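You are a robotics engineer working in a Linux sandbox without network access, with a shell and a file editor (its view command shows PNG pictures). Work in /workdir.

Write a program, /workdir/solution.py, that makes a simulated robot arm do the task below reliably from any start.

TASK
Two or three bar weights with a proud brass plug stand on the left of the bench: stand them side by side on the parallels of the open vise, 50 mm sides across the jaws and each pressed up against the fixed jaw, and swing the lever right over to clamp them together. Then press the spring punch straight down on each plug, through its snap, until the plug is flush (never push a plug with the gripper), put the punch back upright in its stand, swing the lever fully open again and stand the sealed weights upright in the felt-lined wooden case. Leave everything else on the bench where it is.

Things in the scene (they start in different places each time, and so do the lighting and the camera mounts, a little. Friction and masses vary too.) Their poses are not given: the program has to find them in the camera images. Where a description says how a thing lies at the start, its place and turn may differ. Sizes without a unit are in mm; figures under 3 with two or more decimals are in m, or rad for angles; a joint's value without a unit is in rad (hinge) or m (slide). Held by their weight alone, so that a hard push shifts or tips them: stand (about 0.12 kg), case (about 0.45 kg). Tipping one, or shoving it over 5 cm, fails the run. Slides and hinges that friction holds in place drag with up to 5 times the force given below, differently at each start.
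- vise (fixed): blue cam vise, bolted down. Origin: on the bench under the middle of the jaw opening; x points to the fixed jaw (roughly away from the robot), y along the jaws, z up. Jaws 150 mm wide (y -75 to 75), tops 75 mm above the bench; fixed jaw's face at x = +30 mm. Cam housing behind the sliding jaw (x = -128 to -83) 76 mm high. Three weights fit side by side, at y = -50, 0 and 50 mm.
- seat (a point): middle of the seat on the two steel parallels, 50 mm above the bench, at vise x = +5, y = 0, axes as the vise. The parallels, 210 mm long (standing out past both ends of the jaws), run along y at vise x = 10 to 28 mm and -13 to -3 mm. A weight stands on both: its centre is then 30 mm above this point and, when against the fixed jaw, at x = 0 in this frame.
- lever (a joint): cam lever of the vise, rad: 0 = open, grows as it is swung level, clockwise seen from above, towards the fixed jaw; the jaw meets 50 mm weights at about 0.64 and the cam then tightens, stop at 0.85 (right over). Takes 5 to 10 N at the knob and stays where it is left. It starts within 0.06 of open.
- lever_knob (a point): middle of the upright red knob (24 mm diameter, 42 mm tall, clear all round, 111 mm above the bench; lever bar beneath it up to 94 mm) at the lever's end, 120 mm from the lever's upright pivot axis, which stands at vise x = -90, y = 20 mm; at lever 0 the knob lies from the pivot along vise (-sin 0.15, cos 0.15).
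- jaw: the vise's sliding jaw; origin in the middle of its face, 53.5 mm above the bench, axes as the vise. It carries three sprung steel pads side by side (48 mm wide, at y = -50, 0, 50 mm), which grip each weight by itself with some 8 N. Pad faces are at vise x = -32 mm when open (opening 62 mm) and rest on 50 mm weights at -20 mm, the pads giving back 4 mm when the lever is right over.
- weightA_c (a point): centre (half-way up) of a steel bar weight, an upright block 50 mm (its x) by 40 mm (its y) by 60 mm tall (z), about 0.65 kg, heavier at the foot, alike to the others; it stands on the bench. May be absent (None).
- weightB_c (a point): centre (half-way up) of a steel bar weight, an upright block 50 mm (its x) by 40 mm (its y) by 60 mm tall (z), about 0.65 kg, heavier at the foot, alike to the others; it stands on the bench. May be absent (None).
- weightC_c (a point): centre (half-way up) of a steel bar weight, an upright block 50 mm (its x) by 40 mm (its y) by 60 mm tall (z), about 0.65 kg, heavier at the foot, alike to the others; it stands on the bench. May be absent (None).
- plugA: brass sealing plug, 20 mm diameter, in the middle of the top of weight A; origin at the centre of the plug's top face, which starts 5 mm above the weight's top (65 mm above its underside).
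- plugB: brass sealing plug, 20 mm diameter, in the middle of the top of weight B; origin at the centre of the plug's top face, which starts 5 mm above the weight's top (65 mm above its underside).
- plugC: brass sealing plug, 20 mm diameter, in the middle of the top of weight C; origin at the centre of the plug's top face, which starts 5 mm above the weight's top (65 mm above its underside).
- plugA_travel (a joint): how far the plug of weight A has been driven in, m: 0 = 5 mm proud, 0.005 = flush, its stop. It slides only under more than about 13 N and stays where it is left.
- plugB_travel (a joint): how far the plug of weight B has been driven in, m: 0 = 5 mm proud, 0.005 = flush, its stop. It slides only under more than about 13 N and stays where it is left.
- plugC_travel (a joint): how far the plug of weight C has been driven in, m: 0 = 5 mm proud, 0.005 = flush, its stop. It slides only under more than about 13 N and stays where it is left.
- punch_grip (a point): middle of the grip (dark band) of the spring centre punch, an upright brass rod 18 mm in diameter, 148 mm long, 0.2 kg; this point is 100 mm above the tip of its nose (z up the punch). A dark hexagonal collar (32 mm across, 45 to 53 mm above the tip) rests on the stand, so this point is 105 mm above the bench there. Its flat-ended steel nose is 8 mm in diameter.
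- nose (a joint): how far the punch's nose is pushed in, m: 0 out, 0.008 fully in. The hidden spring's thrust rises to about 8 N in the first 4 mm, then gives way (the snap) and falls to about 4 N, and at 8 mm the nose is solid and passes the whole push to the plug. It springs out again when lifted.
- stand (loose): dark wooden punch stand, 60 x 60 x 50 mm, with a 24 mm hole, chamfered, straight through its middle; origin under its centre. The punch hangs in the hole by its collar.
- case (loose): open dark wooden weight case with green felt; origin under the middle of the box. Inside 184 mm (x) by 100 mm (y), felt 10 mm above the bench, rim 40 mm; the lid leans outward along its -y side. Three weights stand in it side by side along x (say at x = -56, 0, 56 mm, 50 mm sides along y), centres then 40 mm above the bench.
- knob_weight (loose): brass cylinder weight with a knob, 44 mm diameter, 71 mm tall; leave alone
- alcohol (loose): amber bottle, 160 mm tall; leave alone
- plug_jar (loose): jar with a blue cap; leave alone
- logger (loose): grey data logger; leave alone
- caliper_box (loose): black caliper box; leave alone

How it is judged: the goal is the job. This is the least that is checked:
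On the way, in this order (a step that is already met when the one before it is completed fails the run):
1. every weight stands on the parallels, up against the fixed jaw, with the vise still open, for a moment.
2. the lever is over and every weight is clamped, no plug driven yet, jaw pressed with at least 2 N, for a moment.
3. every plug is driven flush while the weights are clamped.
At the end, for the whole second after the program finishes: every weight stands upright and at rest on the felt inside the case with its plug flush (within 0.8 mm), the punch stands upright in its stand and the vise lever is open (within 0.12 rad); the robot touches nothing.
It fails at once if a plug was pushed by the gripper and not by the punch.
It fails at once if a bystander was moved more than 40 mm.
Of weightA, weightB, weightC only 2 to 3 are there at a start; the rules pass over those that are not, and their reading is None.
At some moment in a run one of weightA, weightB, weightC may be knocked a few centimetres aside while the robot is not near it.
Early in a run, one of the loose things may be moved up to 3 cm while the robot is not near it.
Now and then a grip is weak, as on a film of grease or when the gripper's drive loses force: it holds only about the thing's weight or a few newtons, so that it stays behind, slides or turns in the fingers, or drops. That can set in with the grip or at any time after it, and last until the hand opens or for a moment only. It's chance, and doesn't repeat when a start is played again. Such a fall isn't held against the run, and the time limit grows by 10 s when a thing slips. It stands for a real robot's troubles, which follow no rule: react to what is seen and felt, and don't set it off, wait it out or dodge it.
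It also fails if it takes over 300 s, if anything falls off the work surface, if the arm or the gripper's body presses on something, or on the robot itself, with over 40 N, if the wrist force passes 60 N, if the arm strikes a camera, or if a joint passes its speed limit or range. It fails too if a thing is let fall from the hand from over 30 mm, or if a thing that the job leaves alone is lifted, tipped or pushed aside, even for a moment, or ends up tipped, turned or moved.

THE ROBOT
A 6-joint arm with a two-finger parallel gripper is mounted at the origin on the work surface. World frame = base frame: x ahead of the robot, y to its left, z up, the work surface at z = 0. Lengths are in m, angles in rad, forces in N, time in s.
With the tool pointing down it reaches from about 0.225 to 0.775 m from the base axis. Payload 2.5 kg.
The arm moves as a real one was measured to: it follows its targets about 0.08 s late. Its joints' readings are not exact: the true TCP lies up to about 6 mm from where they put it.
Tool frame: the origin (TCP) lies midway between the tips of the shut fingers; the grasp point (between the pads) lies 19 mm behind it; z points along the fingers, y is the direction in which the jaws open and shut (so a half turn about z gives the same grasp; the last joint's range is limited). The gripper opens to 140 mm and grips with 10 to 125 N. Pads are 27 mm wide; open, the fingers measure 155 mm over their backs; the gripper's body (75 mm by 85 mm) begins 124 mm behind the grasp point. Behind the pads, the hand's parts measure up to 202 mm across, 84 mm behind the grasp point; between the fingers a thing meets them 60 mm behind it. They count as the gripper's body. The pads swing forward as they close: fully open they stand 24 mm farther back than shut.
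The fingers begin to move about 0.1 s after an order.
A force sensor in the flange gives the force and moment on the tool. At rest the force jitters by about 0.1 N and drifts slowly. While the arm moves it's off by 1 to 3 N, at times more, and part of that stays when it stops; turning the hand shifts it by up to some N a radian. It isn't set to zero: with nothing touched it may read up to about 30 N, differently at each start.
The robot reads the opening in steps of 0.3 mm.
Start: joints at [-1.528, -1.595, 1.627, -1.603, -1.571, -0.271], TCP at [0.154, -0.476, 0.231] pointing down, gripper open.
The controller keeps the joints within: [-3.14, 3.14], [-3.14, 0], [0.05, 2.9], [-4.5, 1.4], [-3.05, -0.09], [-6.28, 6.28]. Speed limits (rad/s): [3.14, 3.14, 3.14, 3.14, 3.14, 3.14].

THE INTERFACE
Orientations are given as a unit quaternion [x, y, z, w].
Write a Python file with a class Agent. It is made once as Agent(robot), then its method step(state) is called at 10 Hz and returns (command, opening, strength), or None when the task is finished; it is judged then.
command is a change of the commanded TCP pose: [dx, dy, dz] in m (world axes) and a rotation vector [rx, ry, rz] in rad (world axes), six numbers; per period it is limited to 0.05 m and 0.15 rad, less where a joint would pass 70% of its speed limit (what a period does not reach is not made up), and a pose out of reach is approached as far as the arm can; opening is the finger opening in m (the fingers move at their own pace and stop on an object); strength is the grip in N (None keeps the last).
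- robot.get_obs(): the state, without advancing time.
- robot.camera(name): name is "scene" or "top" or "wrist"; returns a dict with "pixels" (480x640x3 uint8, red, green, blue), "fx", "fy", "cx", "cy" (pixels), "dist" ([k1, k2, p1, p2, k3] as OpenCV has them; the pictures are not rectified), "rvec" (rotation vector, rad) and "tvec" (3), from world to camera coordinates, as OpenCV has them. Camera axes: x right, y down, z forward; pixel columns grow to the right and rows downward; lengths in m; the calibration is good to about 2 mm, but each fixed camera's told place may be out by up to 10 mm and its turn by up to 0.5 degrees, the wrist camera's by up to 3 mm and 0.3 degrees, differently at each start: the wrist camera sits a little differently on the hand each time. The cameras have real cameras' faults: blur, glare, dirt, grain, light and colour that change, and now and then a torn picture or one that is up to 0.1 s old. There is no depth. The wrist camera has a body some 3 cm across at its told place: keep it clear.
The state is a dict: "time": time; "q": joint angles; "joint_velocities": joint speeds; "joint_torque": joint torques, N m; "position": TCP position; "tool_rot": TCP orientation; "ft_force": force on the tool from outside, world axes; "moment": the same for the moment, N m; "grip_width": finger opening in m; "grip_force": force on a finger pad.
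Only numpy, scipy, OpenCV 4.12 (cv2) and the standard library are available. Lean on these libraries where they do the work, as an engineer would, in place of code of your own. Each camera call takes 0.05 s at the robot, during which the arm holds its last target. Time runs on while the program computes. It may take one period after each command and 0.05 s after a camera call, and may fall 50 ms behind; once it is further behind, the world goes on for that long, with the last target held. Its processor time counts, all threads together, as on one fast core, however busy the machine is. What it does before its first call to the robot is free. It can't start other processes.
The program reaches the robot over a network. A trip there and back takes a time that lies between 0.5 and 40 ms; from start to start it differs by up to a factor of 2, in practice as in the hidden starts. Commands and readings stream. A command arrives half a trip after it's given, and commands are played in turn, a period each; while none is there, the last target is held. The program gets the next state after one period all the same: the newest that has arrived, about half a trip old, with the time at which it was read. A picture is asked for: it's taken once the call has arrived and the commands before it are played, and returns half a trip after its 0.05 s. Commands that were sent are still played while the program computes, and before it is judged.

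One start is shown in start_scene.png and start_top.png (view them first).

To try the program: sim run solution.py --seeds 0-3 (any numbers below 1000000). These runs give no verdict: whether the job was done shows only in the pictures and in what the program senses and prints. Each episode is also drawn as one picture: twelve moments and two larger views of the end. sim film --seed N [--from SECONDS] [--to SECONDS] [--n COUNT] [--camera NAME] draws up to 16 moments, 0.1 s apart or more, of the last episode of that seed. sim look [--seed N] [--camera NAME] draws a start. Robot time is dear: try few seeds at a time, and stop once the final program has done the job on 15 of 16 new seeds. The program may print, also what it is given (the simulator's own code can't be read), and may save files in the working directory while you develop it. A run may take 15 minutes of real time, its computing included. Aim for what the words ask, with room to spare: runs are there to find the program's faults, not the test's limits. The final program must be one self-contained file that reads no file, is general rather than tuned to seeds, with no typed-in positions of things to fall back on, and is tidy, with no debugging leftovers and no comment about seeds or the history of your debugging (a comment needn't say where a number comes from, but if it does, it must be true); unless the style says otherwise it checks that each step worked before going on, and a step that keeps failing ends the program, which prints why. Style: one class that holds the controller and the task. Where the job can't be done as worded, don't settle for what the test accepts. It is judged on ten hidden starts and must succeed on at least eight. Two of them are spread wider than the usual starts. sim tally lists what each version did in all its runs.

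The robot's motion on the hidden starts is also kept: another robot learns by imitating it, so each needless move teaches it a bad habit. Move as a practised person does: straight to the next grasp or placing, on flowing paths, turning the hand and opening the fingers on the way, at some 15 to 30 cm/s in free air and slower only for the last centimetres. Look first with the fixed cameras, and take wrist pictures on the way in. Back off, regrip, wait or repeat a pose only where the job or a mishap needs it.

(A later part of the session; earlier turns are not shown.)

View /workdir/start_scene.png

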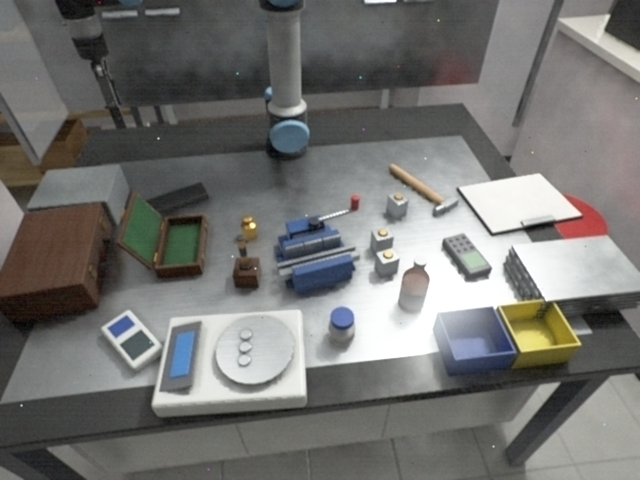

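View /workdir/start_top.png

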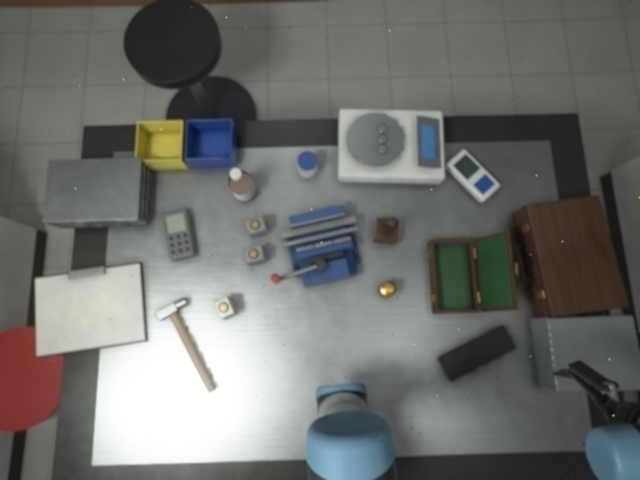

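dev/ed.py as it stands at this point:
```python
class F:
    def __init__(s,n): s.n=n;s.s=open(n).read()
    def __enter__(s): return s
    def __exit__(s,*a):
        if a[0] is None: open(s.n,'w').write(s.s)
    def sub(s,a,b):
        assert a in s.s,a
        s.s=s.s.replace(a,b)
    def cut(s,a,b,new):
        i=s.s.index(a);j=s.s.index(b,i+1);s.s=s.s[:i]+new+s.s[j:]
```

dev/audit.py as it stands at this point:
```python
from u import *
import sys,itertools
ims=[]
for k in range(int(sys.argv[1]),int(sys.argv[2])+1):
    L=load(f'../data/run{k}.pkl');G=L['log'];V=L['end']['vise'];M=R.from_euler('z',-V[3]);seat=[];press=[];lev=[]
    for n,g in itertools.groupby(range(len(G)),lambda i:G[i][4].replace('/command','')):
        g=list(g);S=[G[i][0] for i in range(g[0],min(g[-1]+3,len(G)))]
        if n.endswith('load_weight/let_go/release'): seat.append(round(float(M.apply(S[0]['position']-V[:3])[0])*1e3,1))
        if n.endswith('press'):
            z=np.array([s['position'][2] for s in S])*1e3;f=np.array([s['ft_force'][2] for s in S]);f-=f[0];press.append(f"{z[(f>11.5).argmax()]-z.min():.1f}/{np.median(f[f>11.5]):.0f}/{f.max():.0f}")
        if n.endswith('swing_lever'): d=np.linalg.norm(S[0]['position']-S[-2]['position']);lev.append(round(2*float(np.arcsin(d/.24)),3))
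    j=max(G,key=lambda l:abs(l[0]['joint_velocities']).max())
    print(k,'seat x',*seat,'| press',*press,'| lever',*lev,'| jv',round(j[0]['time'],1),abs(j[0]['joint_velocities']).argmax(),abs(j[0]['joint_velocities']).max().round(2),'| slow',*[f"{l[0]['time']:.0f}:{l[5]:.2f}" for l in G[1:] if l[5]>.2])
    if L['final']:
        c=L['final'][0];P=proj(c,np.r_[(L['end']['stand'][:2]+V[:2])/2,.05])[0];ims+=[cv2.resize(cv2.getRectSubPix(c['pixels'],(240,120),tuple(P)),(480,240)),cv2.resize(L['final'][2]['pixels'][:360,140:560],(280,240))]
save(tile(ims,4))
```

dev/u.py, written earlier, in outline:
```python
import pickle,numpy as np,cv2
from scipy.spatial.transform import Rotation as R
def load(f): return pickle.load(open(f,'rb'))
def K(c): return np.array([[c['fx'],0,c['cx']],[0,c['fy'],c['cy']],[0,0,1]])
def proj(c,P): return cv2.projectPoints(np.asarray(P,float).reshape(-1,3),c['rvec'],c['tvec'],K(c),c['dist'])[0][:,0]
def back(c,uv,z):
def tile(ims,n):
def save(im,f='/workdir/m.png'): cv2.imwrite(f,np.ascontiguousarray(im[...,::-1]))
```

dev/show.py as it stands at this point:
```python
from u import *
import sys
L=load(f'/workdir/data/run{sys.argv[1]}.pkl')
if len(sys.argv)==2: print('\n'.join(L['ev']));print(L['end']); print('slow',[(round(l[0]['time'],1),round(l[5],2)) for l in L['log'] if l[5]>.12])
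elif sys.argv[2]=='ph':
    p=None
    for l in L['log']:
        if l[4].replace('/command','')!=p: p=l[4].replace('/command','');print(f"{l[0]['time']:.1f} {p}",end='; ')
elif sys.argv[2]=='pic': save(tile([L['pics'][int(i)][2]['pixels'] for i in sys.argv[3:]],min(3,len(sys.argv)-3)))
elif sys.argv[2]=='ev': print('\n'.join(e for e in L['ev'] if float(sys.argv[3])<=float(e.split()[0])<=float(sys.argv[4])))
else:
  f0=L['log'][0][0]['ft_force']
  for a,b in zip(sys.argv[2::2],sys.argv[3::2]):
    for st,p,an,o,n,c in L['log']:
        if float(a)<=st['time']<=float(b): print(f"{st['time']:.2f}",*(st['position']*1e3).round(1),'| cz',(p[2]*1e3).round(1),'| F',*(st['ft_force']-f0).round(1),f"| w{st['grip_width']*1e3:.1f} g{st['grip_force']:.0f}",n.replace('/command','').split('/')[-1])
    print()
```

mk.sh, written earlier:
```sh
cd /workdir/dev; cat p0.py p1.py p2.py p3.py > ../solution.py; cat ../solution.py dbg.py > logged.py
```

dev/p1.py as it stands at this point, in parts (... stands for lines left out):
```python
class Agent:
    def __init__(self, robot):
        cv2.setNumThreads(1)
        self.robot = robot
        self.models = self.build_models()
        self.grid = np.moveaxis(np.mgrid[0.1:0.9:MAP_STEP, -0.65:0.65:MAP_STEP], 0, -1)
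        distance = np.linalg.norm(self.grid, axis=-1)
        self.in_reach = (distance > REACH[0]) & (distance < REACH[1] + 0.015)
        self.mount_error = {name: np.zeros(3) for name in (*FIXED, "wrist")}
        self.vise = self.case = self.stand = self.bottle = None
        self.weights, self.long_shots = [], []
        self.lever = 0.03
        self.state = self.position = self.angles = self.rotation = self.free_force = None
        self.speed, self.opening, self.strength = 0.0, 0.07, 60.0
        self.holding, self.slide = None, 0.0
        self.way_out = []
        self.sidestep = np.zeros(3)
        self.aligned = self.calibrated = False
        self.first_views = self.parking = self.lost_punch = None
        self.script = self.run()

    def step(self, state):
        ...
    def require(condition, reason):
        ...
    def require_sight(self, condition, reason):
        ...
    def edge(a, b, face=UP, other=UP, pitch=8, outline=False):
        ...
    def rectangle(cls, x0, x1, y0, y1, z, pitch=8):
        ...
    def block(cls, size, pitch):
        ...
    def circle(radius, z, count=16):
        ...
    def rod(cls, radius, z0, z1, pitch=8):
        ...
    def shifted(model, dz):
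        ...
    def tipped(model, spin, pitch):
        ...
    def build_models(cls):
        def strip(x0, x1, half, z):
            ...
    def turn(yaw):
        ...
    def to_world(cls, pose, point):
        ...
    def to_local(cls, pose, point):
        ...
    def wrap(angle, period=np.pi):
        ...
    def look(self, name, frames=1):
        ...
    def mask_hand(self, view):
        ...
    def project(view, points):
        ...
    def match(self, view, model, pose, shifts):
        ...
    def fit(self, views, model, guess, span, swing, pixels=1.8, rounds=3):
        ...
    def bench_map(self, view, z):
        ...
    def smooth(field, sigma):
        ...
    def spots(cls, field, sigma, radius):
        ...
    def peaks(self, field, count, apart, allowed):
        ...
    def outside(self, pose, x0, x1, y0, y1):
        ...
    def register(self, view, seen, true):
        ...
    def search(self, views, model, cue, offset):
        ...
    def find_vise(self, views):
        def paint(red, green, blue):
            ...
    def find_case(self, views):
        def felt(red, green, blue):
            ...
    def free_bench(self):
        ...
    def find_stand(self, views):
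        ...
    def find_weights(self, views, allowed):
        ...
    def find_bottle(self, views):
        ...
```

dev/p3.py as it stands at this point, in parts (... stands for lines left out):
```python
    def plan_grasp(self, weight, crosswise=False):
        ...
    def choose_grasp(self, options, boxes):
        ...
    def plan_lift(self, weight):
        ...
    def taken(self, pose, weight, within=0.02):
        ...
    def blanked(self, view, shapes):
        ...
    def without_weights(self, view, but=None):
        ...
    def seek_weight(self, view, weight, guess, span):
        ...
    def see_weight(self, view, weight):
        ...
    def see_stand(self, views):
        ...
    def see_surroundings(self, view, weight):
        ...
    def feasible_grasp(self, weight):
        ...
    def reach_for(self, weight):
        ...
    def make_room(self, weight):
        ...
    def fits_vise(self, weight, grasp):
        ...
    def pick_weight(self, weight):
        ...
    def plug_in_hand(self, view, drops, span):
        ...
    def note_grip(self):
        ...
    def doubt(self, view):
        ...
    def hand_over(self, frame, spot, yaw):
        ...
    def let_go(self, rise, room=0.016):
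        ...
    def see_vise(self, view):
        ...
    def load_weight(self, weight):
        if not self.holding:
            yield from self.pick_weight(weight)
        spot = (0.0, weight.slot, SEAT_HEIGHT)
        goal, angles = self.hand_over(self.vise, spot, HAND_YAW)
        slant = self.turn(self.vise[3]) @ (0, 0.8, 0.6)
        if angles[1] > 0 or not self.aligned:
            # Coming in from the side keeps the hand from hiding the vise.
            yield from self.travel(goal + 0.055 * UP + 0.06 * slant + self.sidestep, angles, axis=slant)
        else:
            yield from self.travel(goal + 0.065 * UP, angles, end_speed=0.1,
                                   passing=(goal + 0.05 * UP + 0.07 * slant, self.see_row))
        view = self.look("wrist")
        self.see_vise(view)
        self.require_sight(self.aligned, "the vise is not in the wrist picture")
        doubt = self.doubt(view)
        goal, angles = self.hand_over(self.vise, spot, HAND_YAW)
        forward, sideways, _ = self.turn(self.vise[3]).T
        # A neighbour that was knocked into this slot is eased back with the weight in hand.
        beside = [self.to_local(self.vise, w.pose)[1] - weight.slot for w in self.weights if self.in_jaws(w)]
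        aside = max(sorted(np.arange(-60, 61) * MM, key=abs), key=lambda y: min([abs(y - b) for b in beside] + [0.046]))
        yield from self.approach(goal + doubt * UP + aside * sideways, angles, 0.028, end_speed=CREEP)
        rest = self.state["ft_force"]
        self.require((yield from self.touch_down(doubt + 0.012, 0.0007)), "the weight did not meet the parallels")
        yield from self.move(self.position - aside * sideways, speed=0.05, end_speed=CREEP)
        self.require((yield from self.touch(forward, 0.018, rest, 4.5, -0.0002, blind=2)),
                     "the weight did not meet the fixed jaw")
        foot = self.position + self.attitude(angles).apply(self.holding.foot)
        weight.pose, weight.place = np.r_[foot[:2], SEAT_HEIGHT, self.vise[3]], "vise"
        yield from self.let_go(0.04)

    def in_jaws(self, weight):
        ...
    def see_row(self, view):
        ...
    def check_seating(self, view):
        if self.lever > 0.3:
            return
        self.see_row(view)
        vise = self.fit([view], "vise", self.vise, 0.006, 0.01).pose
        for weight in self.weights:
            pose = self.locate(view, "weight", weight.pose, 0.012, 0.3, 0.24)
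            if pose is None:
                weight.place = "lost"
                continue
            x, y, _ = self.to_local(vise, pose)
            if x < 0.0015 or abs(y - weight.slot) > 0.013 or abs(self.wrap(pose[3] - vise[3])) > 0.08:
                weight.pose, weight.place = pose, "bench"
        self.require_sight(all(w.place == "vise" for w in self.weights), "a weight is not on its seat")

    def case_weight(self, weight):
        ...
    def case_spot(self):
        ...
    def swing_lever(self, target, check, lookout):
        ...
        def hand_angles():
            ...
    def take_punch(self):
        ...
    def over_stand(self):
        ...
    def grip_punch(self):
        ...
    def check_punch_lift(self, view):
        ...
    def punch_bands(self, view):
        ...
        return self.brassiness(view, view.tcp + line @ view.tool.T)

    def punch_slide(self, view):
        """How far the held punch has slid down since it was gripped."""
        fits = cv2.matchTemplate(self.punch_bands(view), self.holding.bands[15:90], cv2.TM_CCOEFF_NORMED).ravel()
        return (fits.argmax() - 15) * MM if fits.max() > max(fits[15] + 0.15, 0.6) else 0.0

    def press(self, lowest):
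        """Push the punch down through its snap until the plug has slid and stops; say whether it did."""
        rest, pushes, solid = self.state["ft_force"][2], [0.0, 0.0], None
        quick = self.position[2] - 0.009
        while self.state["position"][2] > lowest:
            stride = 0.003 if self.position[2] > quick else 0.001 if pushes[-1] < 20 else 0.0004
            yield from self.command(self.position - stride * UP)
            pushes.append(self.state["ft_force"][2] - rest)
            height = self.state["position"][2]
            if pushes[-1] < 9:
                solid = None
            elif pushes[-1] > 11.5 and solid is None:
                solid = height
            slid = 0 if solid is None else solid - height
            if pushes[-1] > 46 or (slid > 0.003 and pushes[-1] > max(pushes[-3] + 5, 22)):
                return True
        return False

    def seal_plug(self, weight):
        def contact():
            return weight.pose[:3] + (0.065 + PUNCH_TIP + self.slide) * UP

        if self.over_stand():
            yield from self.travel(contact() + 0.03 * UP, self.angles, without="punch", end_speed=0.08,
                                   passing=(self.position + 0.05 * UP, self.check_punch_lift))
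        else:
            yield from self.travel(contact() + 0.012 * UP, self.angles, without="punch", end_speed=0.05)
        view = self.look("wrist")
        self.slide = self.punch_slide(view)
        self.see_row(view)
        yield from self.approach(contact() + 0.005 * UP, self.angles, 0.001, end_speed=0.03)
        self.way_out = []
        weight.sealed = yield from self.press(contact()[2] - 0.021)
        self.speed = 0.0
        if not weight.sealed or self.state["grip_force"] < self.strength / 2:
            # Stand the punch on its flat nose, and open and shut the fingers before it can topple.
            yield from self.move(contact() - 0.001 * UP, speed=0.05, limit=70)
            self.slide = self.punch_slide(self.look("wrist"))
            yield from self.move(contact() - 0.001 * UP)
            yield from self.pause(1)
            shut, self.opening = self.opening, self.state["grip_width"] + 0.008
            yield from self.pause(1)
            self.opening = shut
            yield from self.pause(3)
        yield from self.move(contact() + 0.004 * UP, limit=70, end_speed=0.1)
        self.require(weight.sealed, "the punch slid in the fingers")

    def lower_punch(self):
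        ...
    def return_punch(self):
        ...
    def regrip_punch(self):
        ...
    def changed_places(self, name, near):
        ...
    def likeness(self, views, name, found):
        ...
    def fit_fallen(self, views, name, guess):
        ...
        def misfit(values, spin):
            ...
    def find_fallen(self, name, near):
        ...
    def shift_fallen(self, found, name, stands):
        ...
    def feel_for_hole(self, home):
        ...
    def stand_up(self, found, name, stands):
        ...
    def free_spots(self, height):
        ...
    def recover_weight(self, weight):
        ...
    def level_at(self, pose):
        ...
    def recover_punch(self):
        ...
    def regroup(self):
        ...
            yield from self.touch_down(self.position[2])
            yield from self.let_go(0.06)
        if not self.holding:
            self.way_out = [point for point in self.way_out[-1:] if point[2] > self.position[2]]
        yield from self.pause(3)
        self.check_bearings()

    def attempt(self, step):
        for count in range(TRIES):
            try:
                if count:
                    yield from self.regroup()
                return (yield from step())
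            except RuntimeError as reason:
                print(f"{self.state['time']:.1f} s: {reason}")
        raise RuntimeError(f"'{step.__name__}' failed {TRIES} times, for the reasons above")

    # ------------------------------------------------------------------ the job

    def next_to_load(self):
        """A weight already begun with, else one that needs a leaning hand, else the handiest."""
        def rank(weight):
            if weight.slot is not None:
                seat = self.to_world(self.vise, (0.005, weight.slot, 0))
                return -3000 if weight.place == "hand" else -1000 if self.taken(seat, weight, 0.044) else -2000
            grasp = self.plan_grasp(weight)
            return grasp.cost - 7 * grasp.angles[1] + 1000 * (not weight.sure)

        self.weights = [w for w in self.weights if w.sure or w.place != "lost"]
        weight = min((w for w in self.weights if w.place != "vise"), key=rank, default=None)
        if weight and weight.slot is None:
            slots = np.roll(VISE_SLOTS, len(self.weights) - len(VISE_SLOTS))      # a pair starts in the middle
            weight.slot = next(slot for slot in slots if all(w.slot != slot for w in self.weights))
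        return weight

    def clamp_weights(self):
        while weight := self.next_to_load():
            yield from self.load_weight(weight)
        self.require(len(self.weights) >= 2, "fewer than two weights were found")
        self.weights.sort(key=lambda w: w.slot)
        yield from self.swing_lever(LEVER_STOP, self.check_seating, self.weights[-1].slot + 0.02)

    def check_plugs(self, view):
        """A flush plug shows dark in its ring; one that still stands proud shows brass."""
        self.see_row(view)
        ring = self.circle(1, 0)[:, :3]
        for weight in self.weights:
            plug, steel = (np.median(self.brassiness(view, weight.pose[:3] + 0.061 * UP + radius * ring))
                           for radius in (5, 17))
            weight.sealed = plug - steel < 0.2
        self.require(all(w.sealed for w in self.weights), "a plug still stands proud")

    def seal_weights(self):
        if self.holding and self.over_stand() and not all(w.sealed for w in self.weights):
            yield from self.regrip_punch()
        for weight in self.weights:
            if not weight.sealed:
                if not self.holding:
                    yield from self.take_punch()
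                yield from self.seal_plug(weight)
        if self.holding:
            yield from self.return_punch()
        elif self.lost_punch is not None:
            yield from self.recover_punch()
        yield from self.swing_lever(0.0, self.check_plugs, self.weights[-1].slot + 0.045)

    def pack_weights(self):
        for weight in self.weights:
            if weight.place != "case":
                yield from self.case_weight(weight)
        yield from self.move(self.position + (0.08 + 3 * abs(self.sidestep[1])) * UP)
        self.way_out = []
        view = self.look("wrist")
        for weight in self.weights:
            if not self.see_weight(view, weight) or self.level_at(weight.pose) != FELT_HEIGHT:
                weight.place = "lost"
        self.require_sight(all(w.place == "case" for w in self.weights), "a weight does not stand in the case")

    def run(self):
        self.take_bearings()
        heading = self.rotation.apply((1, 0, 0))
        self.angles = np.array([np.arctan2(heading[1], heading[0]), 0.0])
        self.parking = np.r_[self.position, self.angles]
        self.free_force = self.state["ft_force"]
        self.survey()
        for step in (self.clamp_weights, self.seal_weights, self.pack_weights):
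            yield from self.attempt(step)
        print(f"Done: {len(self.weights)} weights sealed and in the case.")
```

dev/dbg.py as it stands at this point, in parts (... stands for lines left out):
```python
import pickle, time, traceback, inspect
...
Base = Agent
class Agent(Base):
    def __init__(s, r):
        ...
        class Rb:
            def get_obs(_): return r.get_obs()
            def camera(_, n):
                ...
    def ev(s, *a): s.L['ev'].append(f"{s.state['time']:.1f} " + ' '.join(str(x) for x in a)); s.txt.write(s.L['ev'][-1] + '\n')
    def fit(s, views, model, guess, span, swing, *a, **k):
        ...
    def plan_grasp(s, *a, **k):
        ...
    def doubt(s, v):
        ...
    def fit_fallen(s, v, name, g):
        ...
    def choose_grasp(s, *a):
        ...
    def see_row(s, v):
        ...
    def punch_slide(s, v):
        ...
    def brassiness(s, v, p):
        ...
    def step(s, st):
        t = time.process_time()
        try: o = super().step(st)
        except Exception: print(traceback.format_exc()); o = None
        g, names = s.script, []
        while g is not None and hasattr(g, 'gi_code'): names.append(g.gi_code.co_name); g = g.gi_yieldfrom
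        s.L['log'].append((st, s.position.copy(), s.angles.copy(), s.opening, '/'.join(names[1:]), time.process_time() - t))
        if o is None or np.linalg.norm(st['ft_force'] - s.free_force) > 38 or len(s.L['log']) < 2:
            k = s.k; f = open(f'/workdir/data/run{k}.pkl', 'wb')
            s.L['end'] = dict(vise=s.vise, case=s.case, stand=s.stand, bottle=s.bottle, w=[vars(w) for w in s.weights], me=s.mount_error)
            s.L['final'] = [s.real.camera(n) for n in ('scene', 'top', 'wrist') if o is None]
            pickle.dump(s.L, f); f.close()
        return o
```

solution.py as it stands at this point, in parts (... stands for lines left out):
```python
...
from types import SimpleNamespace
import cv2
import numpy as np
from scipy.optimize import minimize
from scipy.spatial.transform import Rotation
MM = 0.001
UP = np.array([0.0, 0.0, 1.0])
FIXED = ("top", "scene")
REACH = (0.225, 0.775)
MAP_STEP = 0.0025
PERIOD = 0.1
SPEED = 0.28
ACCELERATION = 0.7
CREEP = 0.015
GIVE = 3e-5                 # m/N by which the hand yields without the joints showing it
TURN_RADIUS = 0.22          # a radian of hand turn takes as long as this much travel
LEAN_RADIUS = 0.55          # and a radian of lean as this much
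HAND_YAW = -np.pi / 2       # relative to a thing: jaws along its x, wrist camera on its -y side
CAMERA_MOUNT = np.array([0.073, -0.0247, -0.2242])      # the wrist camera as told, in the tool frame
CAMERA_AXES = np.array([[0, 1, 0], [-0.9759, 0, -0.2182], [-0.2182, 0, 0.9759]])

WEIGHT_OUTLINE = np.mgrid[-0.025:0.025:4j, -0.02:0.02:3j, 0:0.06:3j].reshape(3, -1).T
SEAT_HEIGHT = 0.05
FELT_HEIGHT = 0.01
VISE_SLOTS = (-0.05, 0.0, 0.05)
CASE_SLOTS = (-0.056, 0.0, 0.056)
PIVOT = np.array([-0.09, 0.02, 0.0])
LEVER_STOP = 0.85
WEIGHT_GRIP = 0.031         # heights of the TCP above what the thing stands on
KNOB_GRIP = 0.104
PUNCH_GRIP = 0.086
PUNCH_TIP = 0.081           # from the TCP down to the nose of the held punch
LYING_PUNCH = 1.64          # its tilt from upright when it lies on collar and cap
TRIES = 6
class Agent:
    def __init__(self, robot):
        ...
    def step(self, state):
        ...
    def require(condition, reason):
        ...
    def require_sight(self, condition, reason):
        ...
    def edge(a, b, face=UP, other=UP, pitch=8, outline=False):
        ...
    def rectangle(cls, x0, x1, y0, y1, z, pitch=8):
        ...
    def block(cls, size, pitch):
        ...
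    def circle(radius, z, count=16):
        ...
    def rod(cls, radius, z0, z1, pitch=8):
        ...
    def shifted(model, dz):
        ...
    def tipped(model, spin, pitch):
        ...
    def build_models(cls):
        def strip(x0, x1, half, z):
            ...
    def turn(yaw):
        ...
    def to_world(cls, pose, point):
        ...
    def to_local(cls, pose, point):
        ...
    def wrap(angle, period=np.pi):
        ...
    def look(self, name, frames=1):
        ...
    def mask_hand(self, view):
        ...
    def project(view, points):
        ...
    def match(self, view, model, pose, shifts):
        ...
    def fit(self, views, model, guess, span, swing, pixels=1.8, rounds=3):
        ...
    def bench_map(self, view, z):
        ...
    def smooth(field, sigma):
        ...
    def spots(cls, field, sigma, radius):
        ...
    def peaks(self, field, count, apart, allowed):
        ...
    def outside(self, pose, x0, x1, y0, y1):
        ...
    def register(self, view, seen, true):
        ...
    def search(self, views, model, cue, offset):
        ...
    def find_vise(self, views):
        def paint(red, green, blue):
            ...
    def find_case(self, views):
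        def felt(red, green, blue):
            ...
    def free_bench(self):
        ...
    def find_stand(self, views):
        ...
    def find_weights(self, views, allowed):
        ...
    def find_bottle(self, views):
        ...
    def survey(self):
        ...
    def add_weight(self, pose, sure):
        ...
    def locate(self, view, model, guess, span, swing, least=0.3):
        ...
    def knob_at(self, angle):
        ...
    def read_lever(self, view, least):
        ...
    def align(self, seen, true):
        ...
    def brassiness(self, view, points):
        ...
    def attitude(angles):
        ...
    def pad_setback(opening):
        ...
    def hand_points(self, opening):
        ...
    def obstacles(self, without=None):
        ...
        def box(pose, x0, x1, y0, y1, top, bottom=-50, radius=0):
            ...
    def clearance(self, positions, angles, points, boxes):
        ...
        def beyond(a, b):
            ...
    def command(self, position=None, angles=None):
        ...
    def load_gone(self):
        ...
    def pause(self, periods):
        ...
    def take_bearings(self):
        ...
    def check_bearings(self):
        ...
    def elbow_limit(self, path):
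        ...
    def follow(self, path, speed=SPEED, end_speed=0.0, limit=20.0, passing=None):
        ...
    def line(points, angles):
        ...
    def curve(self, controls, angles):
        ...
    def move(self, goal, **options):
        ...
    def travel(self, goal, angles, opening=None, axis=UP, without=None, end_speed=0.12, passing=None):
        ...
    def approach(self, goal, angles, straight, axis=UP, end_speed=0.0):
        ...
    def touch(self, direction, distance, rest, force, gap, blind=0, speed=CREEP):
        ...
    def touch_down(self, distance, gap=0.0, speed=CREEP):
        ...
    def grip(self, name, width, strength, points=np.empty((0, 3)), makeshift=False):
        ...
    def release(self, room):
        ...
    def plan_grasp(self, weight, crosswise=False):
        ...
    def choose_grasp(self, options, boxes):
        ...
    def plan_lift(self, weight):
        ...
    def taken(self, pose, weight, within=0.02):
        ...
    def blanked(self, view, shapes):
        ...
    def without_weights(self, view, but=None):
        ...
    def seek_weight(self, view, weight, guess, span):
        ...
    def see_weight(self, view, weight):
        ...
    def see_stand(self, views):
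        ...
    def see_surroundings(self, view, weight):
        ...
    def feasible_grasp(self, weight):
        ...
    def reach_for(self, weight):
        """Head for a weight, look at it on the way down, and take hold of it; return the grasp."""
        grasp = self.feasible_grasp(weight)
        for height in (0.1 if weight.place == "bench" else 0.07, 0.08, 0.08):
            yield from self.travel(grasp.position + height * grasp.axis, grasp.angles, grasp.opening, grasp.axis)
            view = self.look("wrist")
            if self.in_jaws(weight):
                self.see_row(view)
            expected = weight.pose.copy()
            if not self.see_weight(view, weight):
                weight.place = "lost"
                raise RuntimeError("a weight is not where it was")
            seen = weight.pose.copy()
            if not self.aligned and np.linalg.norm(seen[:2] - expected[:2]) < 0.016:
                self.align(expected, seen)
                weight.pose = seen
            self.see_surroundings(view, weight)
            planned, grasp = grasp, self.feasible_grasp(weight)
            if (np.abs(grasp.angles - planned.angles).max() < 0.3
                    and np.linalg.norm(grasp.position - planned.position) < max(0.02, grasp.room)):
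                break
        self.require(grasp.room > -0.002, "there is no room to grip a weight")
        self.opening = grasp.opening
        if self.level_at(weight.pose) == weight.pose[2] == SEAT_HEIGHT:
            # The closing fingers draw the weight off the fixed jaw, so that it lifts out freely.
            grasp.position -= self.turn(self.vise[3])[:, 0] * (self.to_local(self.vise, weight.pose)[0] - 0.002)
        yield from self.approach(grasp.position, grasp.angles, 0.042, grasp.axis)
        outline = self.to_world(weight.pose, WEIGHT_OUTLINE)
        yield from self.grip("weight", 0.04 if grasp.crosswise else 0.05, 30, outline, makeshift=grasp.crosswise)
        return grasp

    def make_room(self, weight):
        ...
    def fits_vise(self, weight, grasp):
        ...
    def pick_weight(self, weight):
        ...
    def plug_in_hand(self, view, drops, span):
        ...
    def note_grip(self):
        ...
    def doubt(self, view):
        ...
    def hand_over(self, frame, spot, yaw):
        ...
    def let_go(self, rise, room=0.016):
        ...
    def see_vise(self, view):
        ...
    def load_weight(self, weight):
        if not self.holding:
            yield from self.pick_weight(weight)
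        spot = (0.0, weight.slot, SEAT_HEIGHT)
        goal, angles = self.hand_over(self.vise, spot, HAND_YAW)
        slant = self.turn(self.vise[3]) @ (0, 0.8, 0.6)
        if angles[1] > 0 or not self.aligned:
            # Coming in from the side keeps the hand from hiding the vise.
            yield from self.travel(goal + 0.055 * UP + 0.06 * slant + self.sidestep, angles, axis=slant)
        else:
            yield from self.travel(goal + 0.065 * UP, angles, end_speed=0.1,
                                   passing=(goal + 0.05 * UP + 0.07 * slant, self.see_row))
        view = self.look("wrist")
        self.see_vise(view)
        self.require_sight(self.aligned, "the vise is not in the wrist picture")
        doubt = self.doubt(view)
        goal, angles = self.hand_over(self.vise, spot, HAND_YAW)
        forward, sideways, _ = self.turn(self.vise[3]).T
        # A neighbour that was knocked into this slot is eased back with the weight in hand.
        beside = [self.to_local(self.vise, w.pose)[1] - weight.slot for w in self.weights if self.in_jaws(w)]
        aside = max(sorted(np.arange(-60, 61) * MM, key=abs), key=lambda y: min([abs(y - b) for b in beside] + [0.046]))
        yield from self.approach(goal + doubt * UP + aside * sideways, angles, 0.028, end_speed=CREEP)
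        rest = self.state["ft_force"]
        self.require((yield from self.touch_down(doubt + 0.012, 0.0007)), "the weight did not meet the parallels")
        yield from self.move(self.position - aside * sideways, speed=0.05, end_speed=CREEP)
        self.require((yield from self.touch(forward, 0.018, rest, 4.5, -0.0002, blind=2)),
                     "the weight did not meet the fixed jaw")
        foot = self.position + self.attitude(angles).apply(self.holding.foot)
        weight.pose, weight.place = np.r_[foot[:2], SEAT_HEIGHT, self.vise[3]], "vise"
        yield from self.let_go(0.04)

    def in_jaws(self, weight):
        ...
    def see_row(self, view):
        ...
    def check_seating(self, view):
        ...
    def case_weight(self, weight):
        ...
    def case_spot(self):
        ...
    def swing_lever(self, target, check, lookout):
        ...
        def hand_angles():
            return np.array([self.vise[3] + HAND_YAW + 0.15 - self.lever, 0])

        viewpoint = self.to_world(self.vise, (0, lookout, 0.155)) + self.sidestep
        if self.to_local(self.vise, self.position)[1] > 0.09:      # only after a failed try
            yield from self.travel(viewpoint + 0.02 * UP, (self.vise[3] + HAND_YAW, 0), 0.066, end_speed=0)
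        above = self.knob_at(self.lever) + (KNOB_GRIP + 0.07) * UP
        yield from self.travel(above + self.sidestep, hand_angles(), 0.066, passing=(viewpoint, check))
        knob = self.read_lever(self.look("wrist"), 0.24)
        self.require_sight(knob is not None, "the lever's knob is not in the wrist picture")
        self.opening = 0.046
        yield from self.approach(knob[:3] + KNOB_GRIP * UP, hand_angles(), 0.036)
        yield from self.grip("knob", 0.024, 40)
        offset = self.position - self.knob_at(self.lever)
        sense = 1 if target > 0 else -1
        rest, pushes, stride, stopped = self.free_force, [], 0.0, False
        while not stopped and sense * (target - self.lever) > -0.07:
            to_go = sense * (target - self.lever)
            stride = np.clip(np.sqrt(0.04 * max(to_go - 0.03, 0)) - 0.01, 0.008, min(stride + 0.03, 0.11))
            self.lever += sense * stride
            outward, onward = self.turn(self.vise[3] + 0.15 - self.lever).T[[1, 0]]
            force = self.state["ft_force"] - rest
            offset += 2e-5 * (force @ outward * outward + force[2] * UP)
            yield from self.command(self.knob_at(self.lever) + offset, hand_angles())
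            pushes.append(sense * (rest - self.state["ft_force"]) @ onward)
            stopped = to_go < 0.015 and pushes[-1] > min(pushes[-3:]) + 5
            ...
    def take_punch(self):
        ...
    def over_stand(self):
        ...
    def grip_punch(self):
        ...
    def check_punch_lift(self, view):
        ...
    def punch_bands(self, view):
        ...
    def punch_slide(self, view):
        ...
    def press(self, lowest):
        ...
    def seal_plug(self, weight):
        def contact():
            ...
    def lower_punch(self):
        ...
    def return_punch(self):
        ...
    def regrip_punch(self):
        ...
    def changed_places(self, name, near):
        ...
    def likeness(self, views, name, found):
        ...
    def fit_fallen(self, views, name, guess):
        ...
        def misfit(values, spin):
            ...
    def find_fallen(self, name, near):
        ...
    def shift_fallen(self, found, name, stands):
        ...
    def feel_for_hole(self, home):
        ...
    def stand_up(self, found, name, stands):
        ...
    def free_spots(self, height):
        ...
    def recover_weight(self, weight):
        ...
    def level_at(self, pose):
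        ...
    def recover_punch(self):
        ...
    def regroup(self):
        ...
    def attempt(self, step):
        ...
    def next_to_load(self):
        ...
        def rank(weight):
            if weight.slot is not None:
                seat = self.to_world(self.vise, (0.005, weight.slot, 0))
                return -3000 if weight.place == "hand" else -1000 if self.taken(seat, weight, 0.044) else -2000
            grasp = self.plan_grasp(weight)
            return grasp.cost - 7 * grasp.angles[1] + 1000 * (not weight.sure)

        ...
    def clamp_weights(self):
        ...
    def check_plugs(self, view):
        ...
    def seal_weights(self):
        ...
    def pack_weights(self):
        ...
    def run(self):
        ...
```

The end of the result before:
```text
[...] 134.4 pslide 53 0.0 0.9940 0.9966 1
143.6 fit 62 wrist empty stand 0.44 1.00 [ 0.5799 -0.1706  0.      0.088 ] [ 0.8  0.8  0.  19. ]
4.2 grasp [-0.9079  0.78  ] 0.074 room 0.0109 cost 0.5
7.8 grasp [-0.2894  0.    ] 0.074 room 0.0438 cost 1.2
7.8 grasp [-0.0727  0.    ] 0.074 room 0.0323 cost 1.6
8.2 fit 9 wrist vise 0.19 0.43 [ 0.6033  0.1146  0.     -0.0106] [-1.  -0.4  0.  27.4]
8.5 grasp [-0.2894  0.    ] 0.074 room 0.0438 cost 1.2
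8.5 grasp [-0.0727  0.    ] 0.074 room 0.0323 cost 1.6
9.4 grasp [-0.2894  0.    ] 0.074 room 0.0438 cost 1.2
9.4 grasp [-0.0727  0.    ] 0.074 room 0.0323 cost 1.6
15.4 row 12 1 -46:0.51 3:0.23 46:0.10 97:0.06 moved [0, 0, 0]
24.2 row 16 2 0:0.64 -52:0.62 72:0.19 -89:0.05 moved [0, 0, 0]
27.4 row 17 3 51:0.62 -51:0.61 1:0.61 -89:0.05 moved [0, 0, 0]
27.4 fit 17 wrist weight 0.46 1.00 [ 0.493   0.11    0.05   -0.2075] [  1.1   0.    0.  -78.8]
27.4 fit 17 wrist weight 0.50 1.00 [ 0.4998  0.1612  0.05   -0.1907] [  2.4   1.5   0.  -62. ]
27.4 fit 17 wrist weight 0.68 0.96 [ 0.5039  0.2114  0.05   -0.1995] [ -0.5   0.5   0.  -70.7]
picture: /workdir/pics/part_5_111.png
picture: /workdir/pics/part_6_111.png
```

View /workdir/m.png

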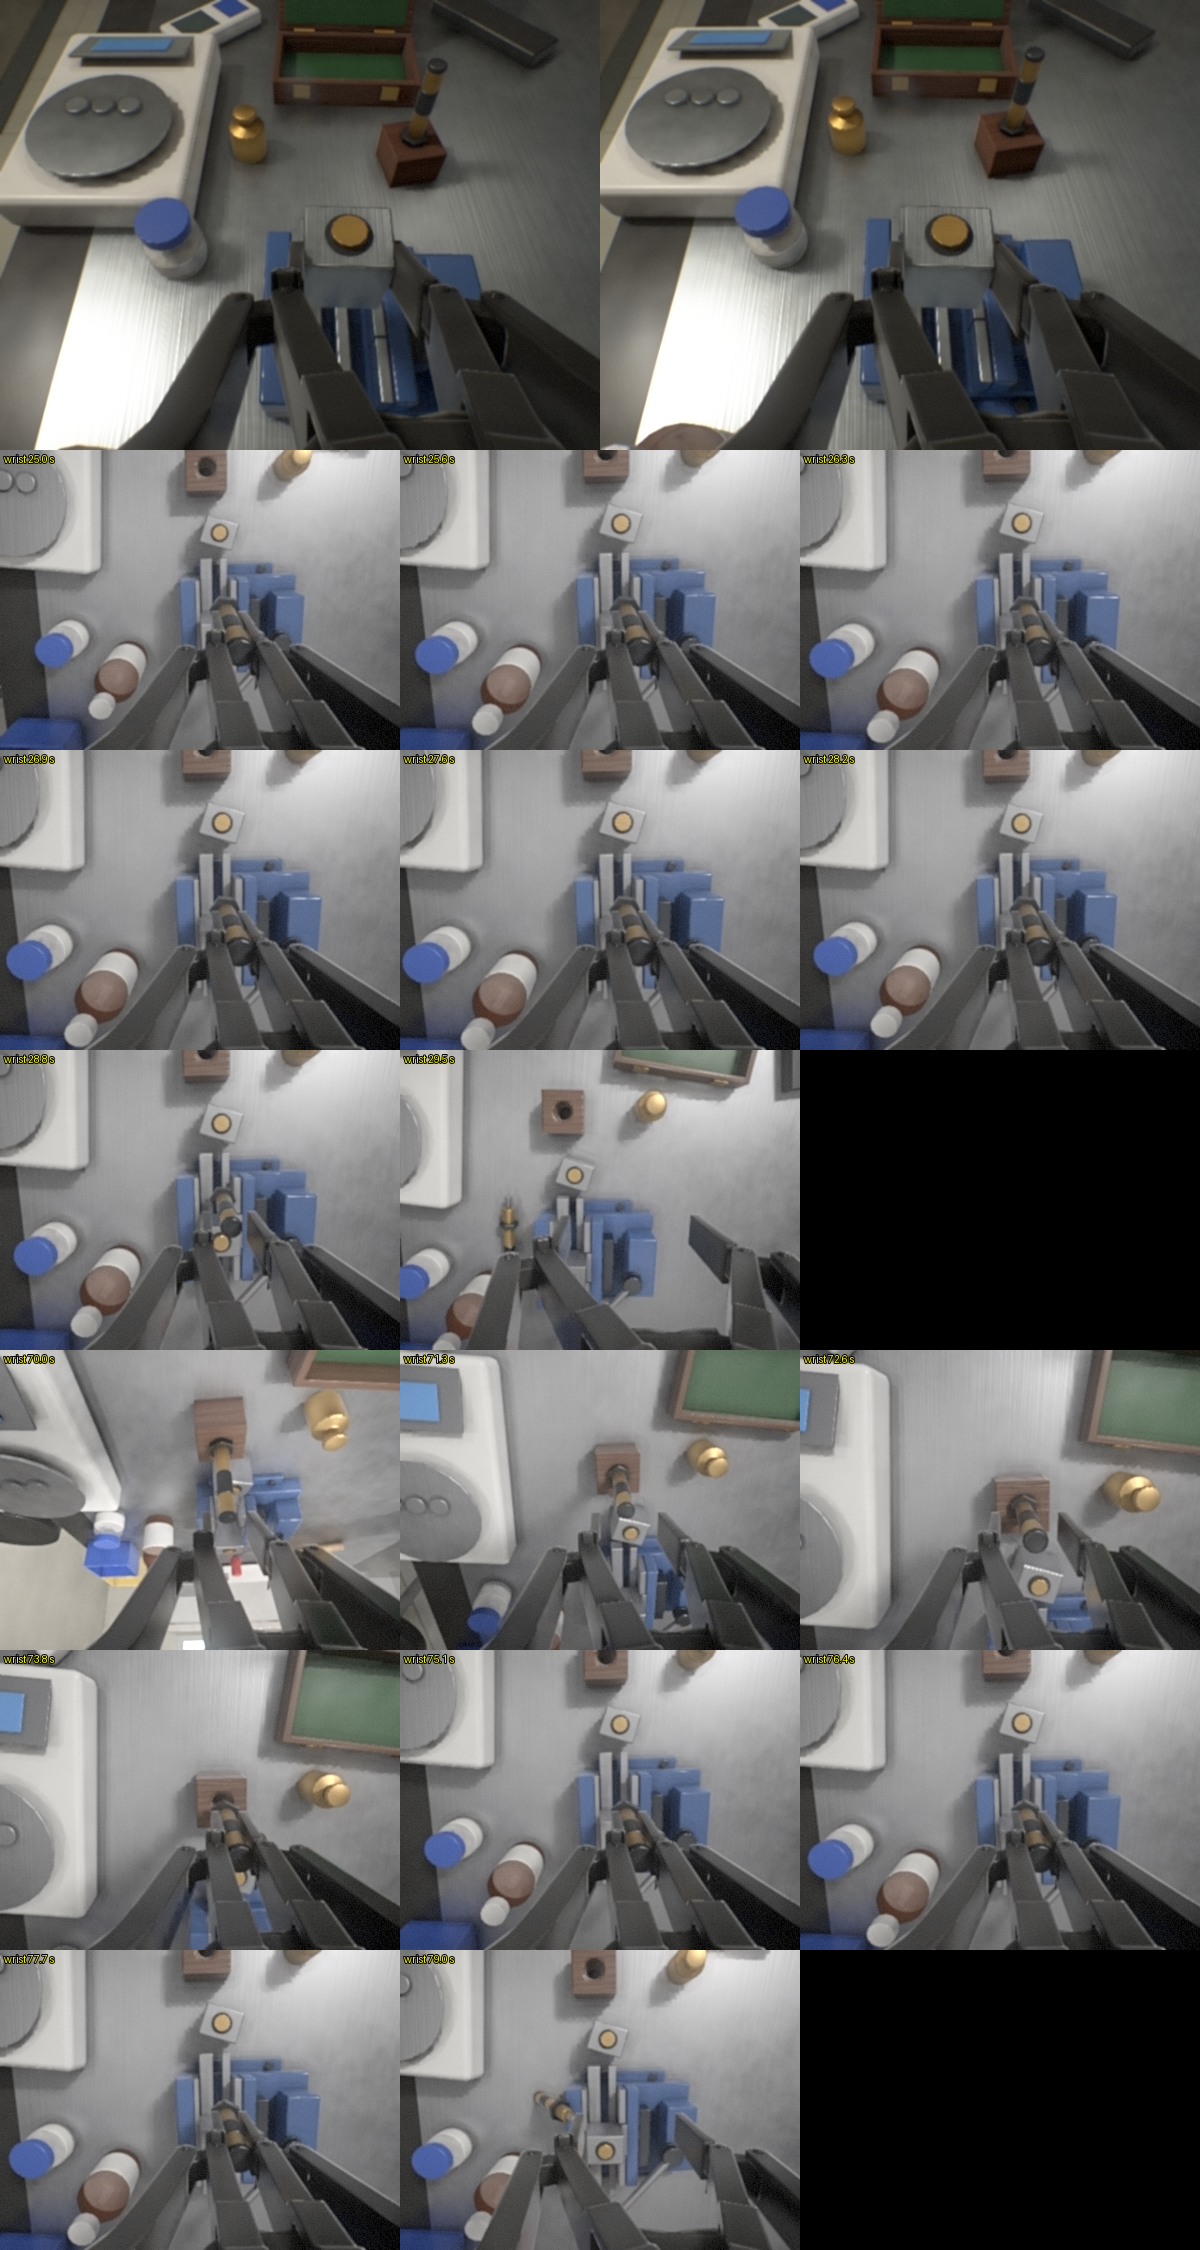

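```bash
cd /workdir/dev; rm ../data/run44.pkl; touch ../data/run44.pkl; python3 - <<'E'
from ed import F
with F('p1.py') as f: f.sub("self.aligned = self.calibrated = False","self.aligned = self.calibrated = self.clamped = False")
with F('p0.py') as f: f.sub("TRIES = 6","TRIES = 4                   # the job is given up when the same thing has gone wrong this often")
with F('p3.py') as f:
    f.cut("        if angles[1] > 0 or not self.aligned:","        else:",'''        if not self.aligned:
            # Coming in from the side, the more so the more it leans, keeps the hand from hiding the vise.
            side = self.turn(self.vise[3]) @ (0, 0.048 + 0.14 * angles[1], 0.085)
            yield from self.travel(goal + side + self.sidestep, angles, axis=slant)
''')
    f.sub("grasp.cost - 7 * grasp.angles[1] +","grasp.cost + (-7 if self.aligned else 7) * grasp.angles[1] +")
    f.sub("A weight already begun with, else one that needs a leaning hand, else the handiest.","A weight already begun with, else the handiest. One that needs a leaning hand goes as soon as\n        the vise has been seen from near by, while there is still room.")
    f.sub("vise[3])) > 0.08","vise[3])) > 0.15")
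    f.cut("    def press(","    def seal_plug",'''    def press(self, contact):
        """Push the punch through its snap until the plug has slid and stops.

        contact is the TCP height at which the nose should meet the plug. Returns whether the plug
        stopped, and the greatest force felt.
        """
        rest, pushes, solid, depth = self.state["ft_force"][2], [0.0, 0.0], None, 0.0
        while depth < 0.021:
            stride = 0.003 if self.position[2] > contact - 0.0035 else 0.001 if pushes[-1] < 20 else 0.0004
            yield from self.command(self.position - stride * UP)
            pushes.append(self.state["ft_force"][2] - rest)
            depth = contact - self.state["position"][2]
            if pushes[-1] < 9:
                solid = None
            elif pushes[-1] > 11.5 and solid is None:
                solid = depth
            far_enough = solid is not None and (depth - solid > 0.003 or depth > 0.0125)
            if pushes[-1] > 46 or (far_enough and pushes[-1] > max(pushes[-3] + 5, 22)):
                return True, max(pushes)
        return False, max(pushes)

''')
    f.sub('''        weight.sealed = yield from self.press(contact()[2] - 0.021)
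        self.speed = 0.0
''','''        weight.sealed, force = yield from self.press(contact()[2])
        self.speed = 0.0
        if force < 4.5:
            weight.place, self.way_out = "lost", [contact() + 0.012 * UP]
            raise RuntimeError("there is no weight under the punch")
''')
    f.cut("    def attempt(","    # ------------------------------------------------------------------ the job","")
    f.sub('''    def clamp_weights(self):
''','''    def stow_punch(self):
        if self.holding:
            yield from self.return_punch()
        elif self.lost_punch is not None:
            yield from self.recover_punch()

    def unclamp(self, check):
        yield from self.stow_punch()
        yield from self.swing_lever(0.0, check, self.weights[-1].slot + 0.045)
        self.clamped = False

    def clamp_weights(self):
''')
    f.sub("self.weights[-1].slot + 0.02)\n","self.weights[-1].slot + 0.02)\n        self.clamped = True\n")
    f.sub("weight.sealed = plug - steel < 0.2","weight.sealed = plug - steel < 0.2 or plug < 0.12")
    f.cut('''        if self.holding:
            yield from self.return_punch()
        elif self.lost_punch is not None:
            yield from self.recover_punch()
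        yield from self.swing_lever(0.0, self.check_plugs''',"    def pack_weights","\n")
    f.sub("    def run(self):",'''    def do_job(self):
        """Do what is left of the job; after a mishap it is taken up from here again."""
        if self.clamped and any(w.place != "vise" and not w.sealed for w in self.weights):
            yield from self.unclamp(self.see_row)
        if not self.clamped and not all(w.sealed for w in self.weights):
            yield from self.clamp_weights()
        if self.clamped:
            yield from self.seal_weights()
            yield from self.unclamp(self.check_plugs)
        yield from self.pack_weights()

    def run(self):''')
    f.s=f.s[:f.s.index("        for step in (self.clamp")]+'''        failures = []
        while True:
            try:
                if failures:
                    yield from self.regroup()
                yield from self.do_job()
                break
            except RuntimeError as reason:
                print(f"{self.state['time']:.1f} s: {reason}")
                failures.append(str(reason))
                self.require(failures.count(failures[-1]) < TRIES, f"{reason}, {TRIES} times")
        print(f"Done: {len(self.weights)} weights sealed and in the case.")
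'''
    f.sub('''        self.require(len(self.weights) >= 2, "fewer than two weights were found")
''','''        self.require(len(self.weights) >= 2, "fewer than two weights were found")
''')
    f.sub("if not self.clamped and not all(w.sealed for w in self.weights):","if not self.clamped and not (self.weights and all(w.sealed for w in self.weights)):")
with F('p0.py') as f: f.sub("TRIES = 4 ","TRIES = 5 ")
with F('dbg.py') as f: f.sub("pickle.dump(s.L, f)","s.L['pics'] = s.L['pics'][:60]; pickle.dump(s.L, f)")
E
sh mk.sh; sed 's/slots = np.roll.*/slots = VISE_SLOTS/' logged.py > force.py; cd ..; sim run dev/force.py --seeds 111,36
```

```text
seed 111: ran (80.69 s, 0.87 s of it while the program computed)
  peaks (forces smoothed over 0.04 s; joint_speed as a share of its limit): {'wrist_N': 25.78, 'joint_speed': 0.35}
  printed:
    run file 49
    27.7 s: there is no weight under the punch
    Done: 2 weights sealed and in the case.
seed 36: ran (74.4 s, 0.78 s of it while the program computed)
  peaks (forces smoothed over 0.04 s; joint_speed as a share of its limit): {'wrist_N': 46.19, 'joint_speed': 0.35}
  printed:
    run file 50
    21.0 s: the weight slipped out of the fingers
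    Done: 3 weights sealed and in the case.
seed 36 drawn, picture: /workdir/pics/film_110_36.png
seed 111 drawn, picture: /workdir/pics/film_110_111.png
2 run
```

```bash
cd /workdir/dev; python3 audit.py 49 50; t=$(python3 -c "
from u import *
G=load('../data/run50.pkl')['log'];l=max(G,key=lambda l:np.linalg.norm(l[0]['ft_force']-G[0][0]['ft_force']));t=l[0]['time'];print(round(t-1,1),round(t+.9,1))"); python3 show.py 50 $t; python3 show.py 50 ev 6 18 | grep -v knob
```

```text
49 seat x 5.5 5.1 5.2 | press 31.4/nan/2 5.1/15/26 5.2/14/26 | lever 0.799 0.857 0.848 0.859 | jv 2.6 5 1.11 | slow 39:0.34
50 seat x 2.3 1.1 2.5 | press 5.1/14/26 5.2/15/26 5.1/16/26 | lever 0.793 0.846 | jv 32.3 5 1.09 | slow 70:0.25
67.22 605.3 125.5 159.6 | cz 138.7 | F -0.0 0.1 1.6 | w73.9 g0 follow
67.33 606.0 125.5 151.6 | cz 124.2 | F -1.2 0.6 0.2 | w73.9 g0 follow
67.42 607.2 125.5 137.6 | cz 111.1 | F -0.6 0.5 1.4 | w73.9 g0 follow
67.53 608.0 125.6 123.3 | cz 94.7 | F -0.7 -0.4 0.0 | w73.9 g0 follow
67.62 608.3 125.5 109.4 | cz 84.4 | F -0.6 -0.4 -0.6 | w73.9 g0 follow
67.72 608.0 125.5 94.4 | cz 81.0 | F -0.3 0.4 -0.6 | w73.9 g0 follow
67.83 607.8 125.6 84.7 | cz 81.0 | F -0.7 0.5 -1.0 | w73.9 g0 grip
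67.92 607.9 125.5 81.2 | cz 81.0 | F -0.3 0.9 0.0 | w73.9 g0 grip
68.03 607.7 125.4 80.9 | cz 81.0 | F -30.9 -5.5 23.6 | w56.2 g14 grip
68.12 605.2 125.0 81.3 | cz 81.0 | F -36.1 -4.4 27.6 | w49.8 g27 grip
68.22 605.2 125.0 81.3 | cz 84.3 | F -35.7 -4.3 27.2 | w49.8 g27 travel
68.38 605.1 124.9 81.6 | cz 94.0 | F -28.6 -5.0 11.2 | w49.5 g29 travel
68.48 605.2 125.5 84.1 | cz 110.1 | F -12.8 0.3 -11.9 | w49.2 g31 travel
68.58 605.4 125.8 93.9 | cz 124.0 | F -13.1 0.6 -10.1 | w48.9 g31 travel
68.68 606.1 125.7 109.2 | cz 134.8 | F 0.8 1.3 -9.4 | w48.9 g31 travel
68.78 607.9 123.6 124.0 | cz 144.1 | F -0.2 2.4 -6.5 | w48.9 g31 travel
68.88 607.7 114.2 134.8 | cz 151.8 | F 0.7 1.6 -7.0 | w48.9 g31 travel
68.98 607.7 95.8 144.0 | cz 157.3 | F 0.3 1.4 -8.2 | w48.9 g31 travel

7.4 fit 8 wrist vise 0.51 0.73 [ 0.6046  0.1124  0.     -0.0169] [ 0.7 -4.3  0.  21.1]
7.4 row 8 0 -13:0.19 47:0.16 -66:0.11 -104:0.03 moved [0, 0, 0]
7.4 doubt 3.8
9.6 grasp [-0.108  0.   ] 0.074 room 0.0455 cost 0.8
9.6 grasp [-0.8369  0.78  ] 0.064 room 0.0104 cost 2.4
9.6 grasp [-0.8369  0.78  ] 0.064 room 0.0104 cost 2.4
11.8 fit 9 wrist weight 0.52 1.00 [0.5392 0.2787 0.     0.6848] [  1.    3.3   0.  -49.1]
11.8 fit 9 wrist weight 0.52 1.00 [0.5392 0.2787 0.     0.6849] [  0.5   1.2   0.  -49. ]
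11.8 fit 9 wrist weight 0.38 0.46 [0.4367 0.3072 0.     1.478 ] [-2.4  0.5  0.  15.2]
11.8 grasp [-0.8859  0.78  ] 0.064 room 0.0123 cost 0.7
13.0 fit 10 wrist plug 0.71 1.00 [0.5397 0.2782 0.0003 0.    ] [ 0.4 -0.4  0.   0. ]
14.5 row 11 1 -48:0.34 33:0.11 -86:0.03 -12:0.02 moved [0, 0, 0]
14.8 fit 12 wrist vise 0.16 0.40 [ 0.602   0.1101  0.     -0.0501] [ -2.5  -2.4   0.  -12.1]
14.8 row 12 1 -39:0.24 -2:0.14 39:0.05 -76:0.05 moved [0, 0, 0]
14.8 doubt 4.4
16.6 grasp [-0.108  0.   ] 0.074 room 0.0462 cost 1.6
16.6 grasp [-0.108  0.   ] 0.074 room 0.0462 cost 1.6
numpy/_core/fromnumeric.py:3860: RuntimeWarning: Mean of empty slice.
  return _methods._mean(a, axis=axis, dtype=dtype,
numpy/_core/_methods.py:144: RuntimeWarning: invalid value encountered in scalar divide
  ret = ret.dtype.type(ret / rcount)
```

```bash
cd /workdir/dev; python3 - <<'E'
from ed import F
with F('p3.py') as f:
    f.sub('''self.vise[3]], "vise"
''','''self.vise[3]], "vise"
        self.vise[:3] += (self.to_local(self.vise, foot)[0] - SEATED_X) * forward      # touch places the jaw best
''')
    f.sub("(0.005, weight.slot, 0)","(SEATED_X, weight.slot, 0)")
    f.sub("            grasp.position -= self.turn(self.vise[3])[:, 0] * (self.to_local(self.vise, weight.pose)[0] - 0.002)","            grasp.position -= self.turn(self.vise[3])[:, 0] * (self.to_local(self.vise, weight.pose)[0] - 0.001)")
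    f.sub("max(to_go - 0.03, 0)","max(to_go - 0.035, 0)")
    f.sub("to_go < 0.015 and","to_go < 0.025 and")
with F('p0.py') as f: f.sub("FELT_HEIGHT =","SEATED_X = 0.005            # vise x of a weight that stands against the fixed jaw\nFELT_HEIGHT =")
E
sh mk.sh; awk 'length>120{print FNR": "length}' ../solution.py; python3 - <<'E'
import re
s=open('/workdir/solution.py').read()
print([n for n in re.findall(r'def (\w+)',s)+re.findall(r'^([A-Z_]+) =',s,re.M) if len(re.findall(r'\b'+n+r'\b',s))<2]); print(re.findall(r'.*(?:seed|open\(|debug).*',s)); print(len(re.findall(r'\n\n\n',s)))
E
cd ..; sim run solution.py --seeds 200-207
```

```text
['__init__']
['        seeds = [self.peaks(cue(*self.bench_map(view, 0.04)), 8, 0.08, self.in_reach) for view in views]', '        for row in zip(*seeds):']
1
seed 200: ran (72.19 s, 0.62 s of it while the program computed)
  peaks (forces smoothed over 0.04 s; joint_speed as a share of its limit): {'wrist_N': 25.93, 'joint_speed': 0.53}
  printed:
    6.2 s: the weight slipped out of the fingers
    Done: 3 weights sealed and in the case.
seed 201: ran (73.06 s, 0.57 s of it while the program computed)
  peaks (forces smoothed over 0.04 s; joint_speed as a share of its limit): {'wrist_N': 24.17, 'joint_speed': 0.35}
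  printed:
    13.0 s: the weight slipped out of the fingers
    Done: 3 weights sealed and in the case.
seed 202: ran (71.69 s, 0.56 s of it while the program computed)
  peaks (forces smoothed over 0.04 s; joint_speed as a share of its limit): {'wrist_N': 24.98, 'joint_speed': 0.53}
  printed:
    Done: 3 weights sealed and in the case.
seed 203: ran (51.73 s, 0.62 s of it while the program computed)
  peaks (forces smoothed over 0.04 s; joint_speed as a share of its limit): {'wrist_N': 26.75, 'joint_speed': 0.44}
  printed:
    Done: 2 weights sealed and in the case.
seed 204: ran (54.63 s, 0.41 s of it while the program computed)
  peaks (forces smoothed over 0.04 s; joint_speed as a share of its limit): {'wrist_N': 24.8, 'joint_speed': 0.52}
  printed:
    Done: 2 weights sealed and in the case.
seed 205: ran (54.7 s, 0.47 s of it while the program computed)
  peaks (forces smoothed over 0.04 s; joint_speed as a share of its limit): {'wrist_N': 27.59, 'joint_speed': 0.4}
  printed:
    47.1 s: the weight slipped out of the fingers
    Done: 2 weights sealed and in the case.
seed 206: ran (52.99 s, 0.49 s of it while the program computed)
  peaks (forces smoothed over 0.04 s; joint_speed as a share of its limit): {'wrist_N': 26.09, 'joint_speed': 0.5}
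  printed:
    Done: 2 weights sealed and in the case.
seed 207: ran (74.26 s, 0.67 s of it while the program computed)
  peaks (forces smoothed over 0.04 s; joint_speed as a share of its limit): {'wrist_N': 25.58, 'joint_speed': 0.38}
  printed:
    6.0 s: the weight slipped out of the fingers
    66.6 s: the weight slipped out of the fingers
    Done: 3 weights sealed and in the case.
seed 200 drawn, picture: /workdir/pics/film_118_200.png
seed 201 drawn, picture: /workdir/pics/film_118_201.png
seed 202 drawn, picture: /workdir/pics/film_118_202.png
seed 203 drawn, picture: /workdir/pics/film_118_203.png
seed 204 drawn, picture: /workdir/pics/film_118_204.png
seed 205 drawn, picture: /workdir/pics/film_118_205.png
seed 206 drawn, picture: /workdir/pics/film_118_206.png
seed 207 drawn, picture: /workdir/pics/film_118_207.png
8 run
```

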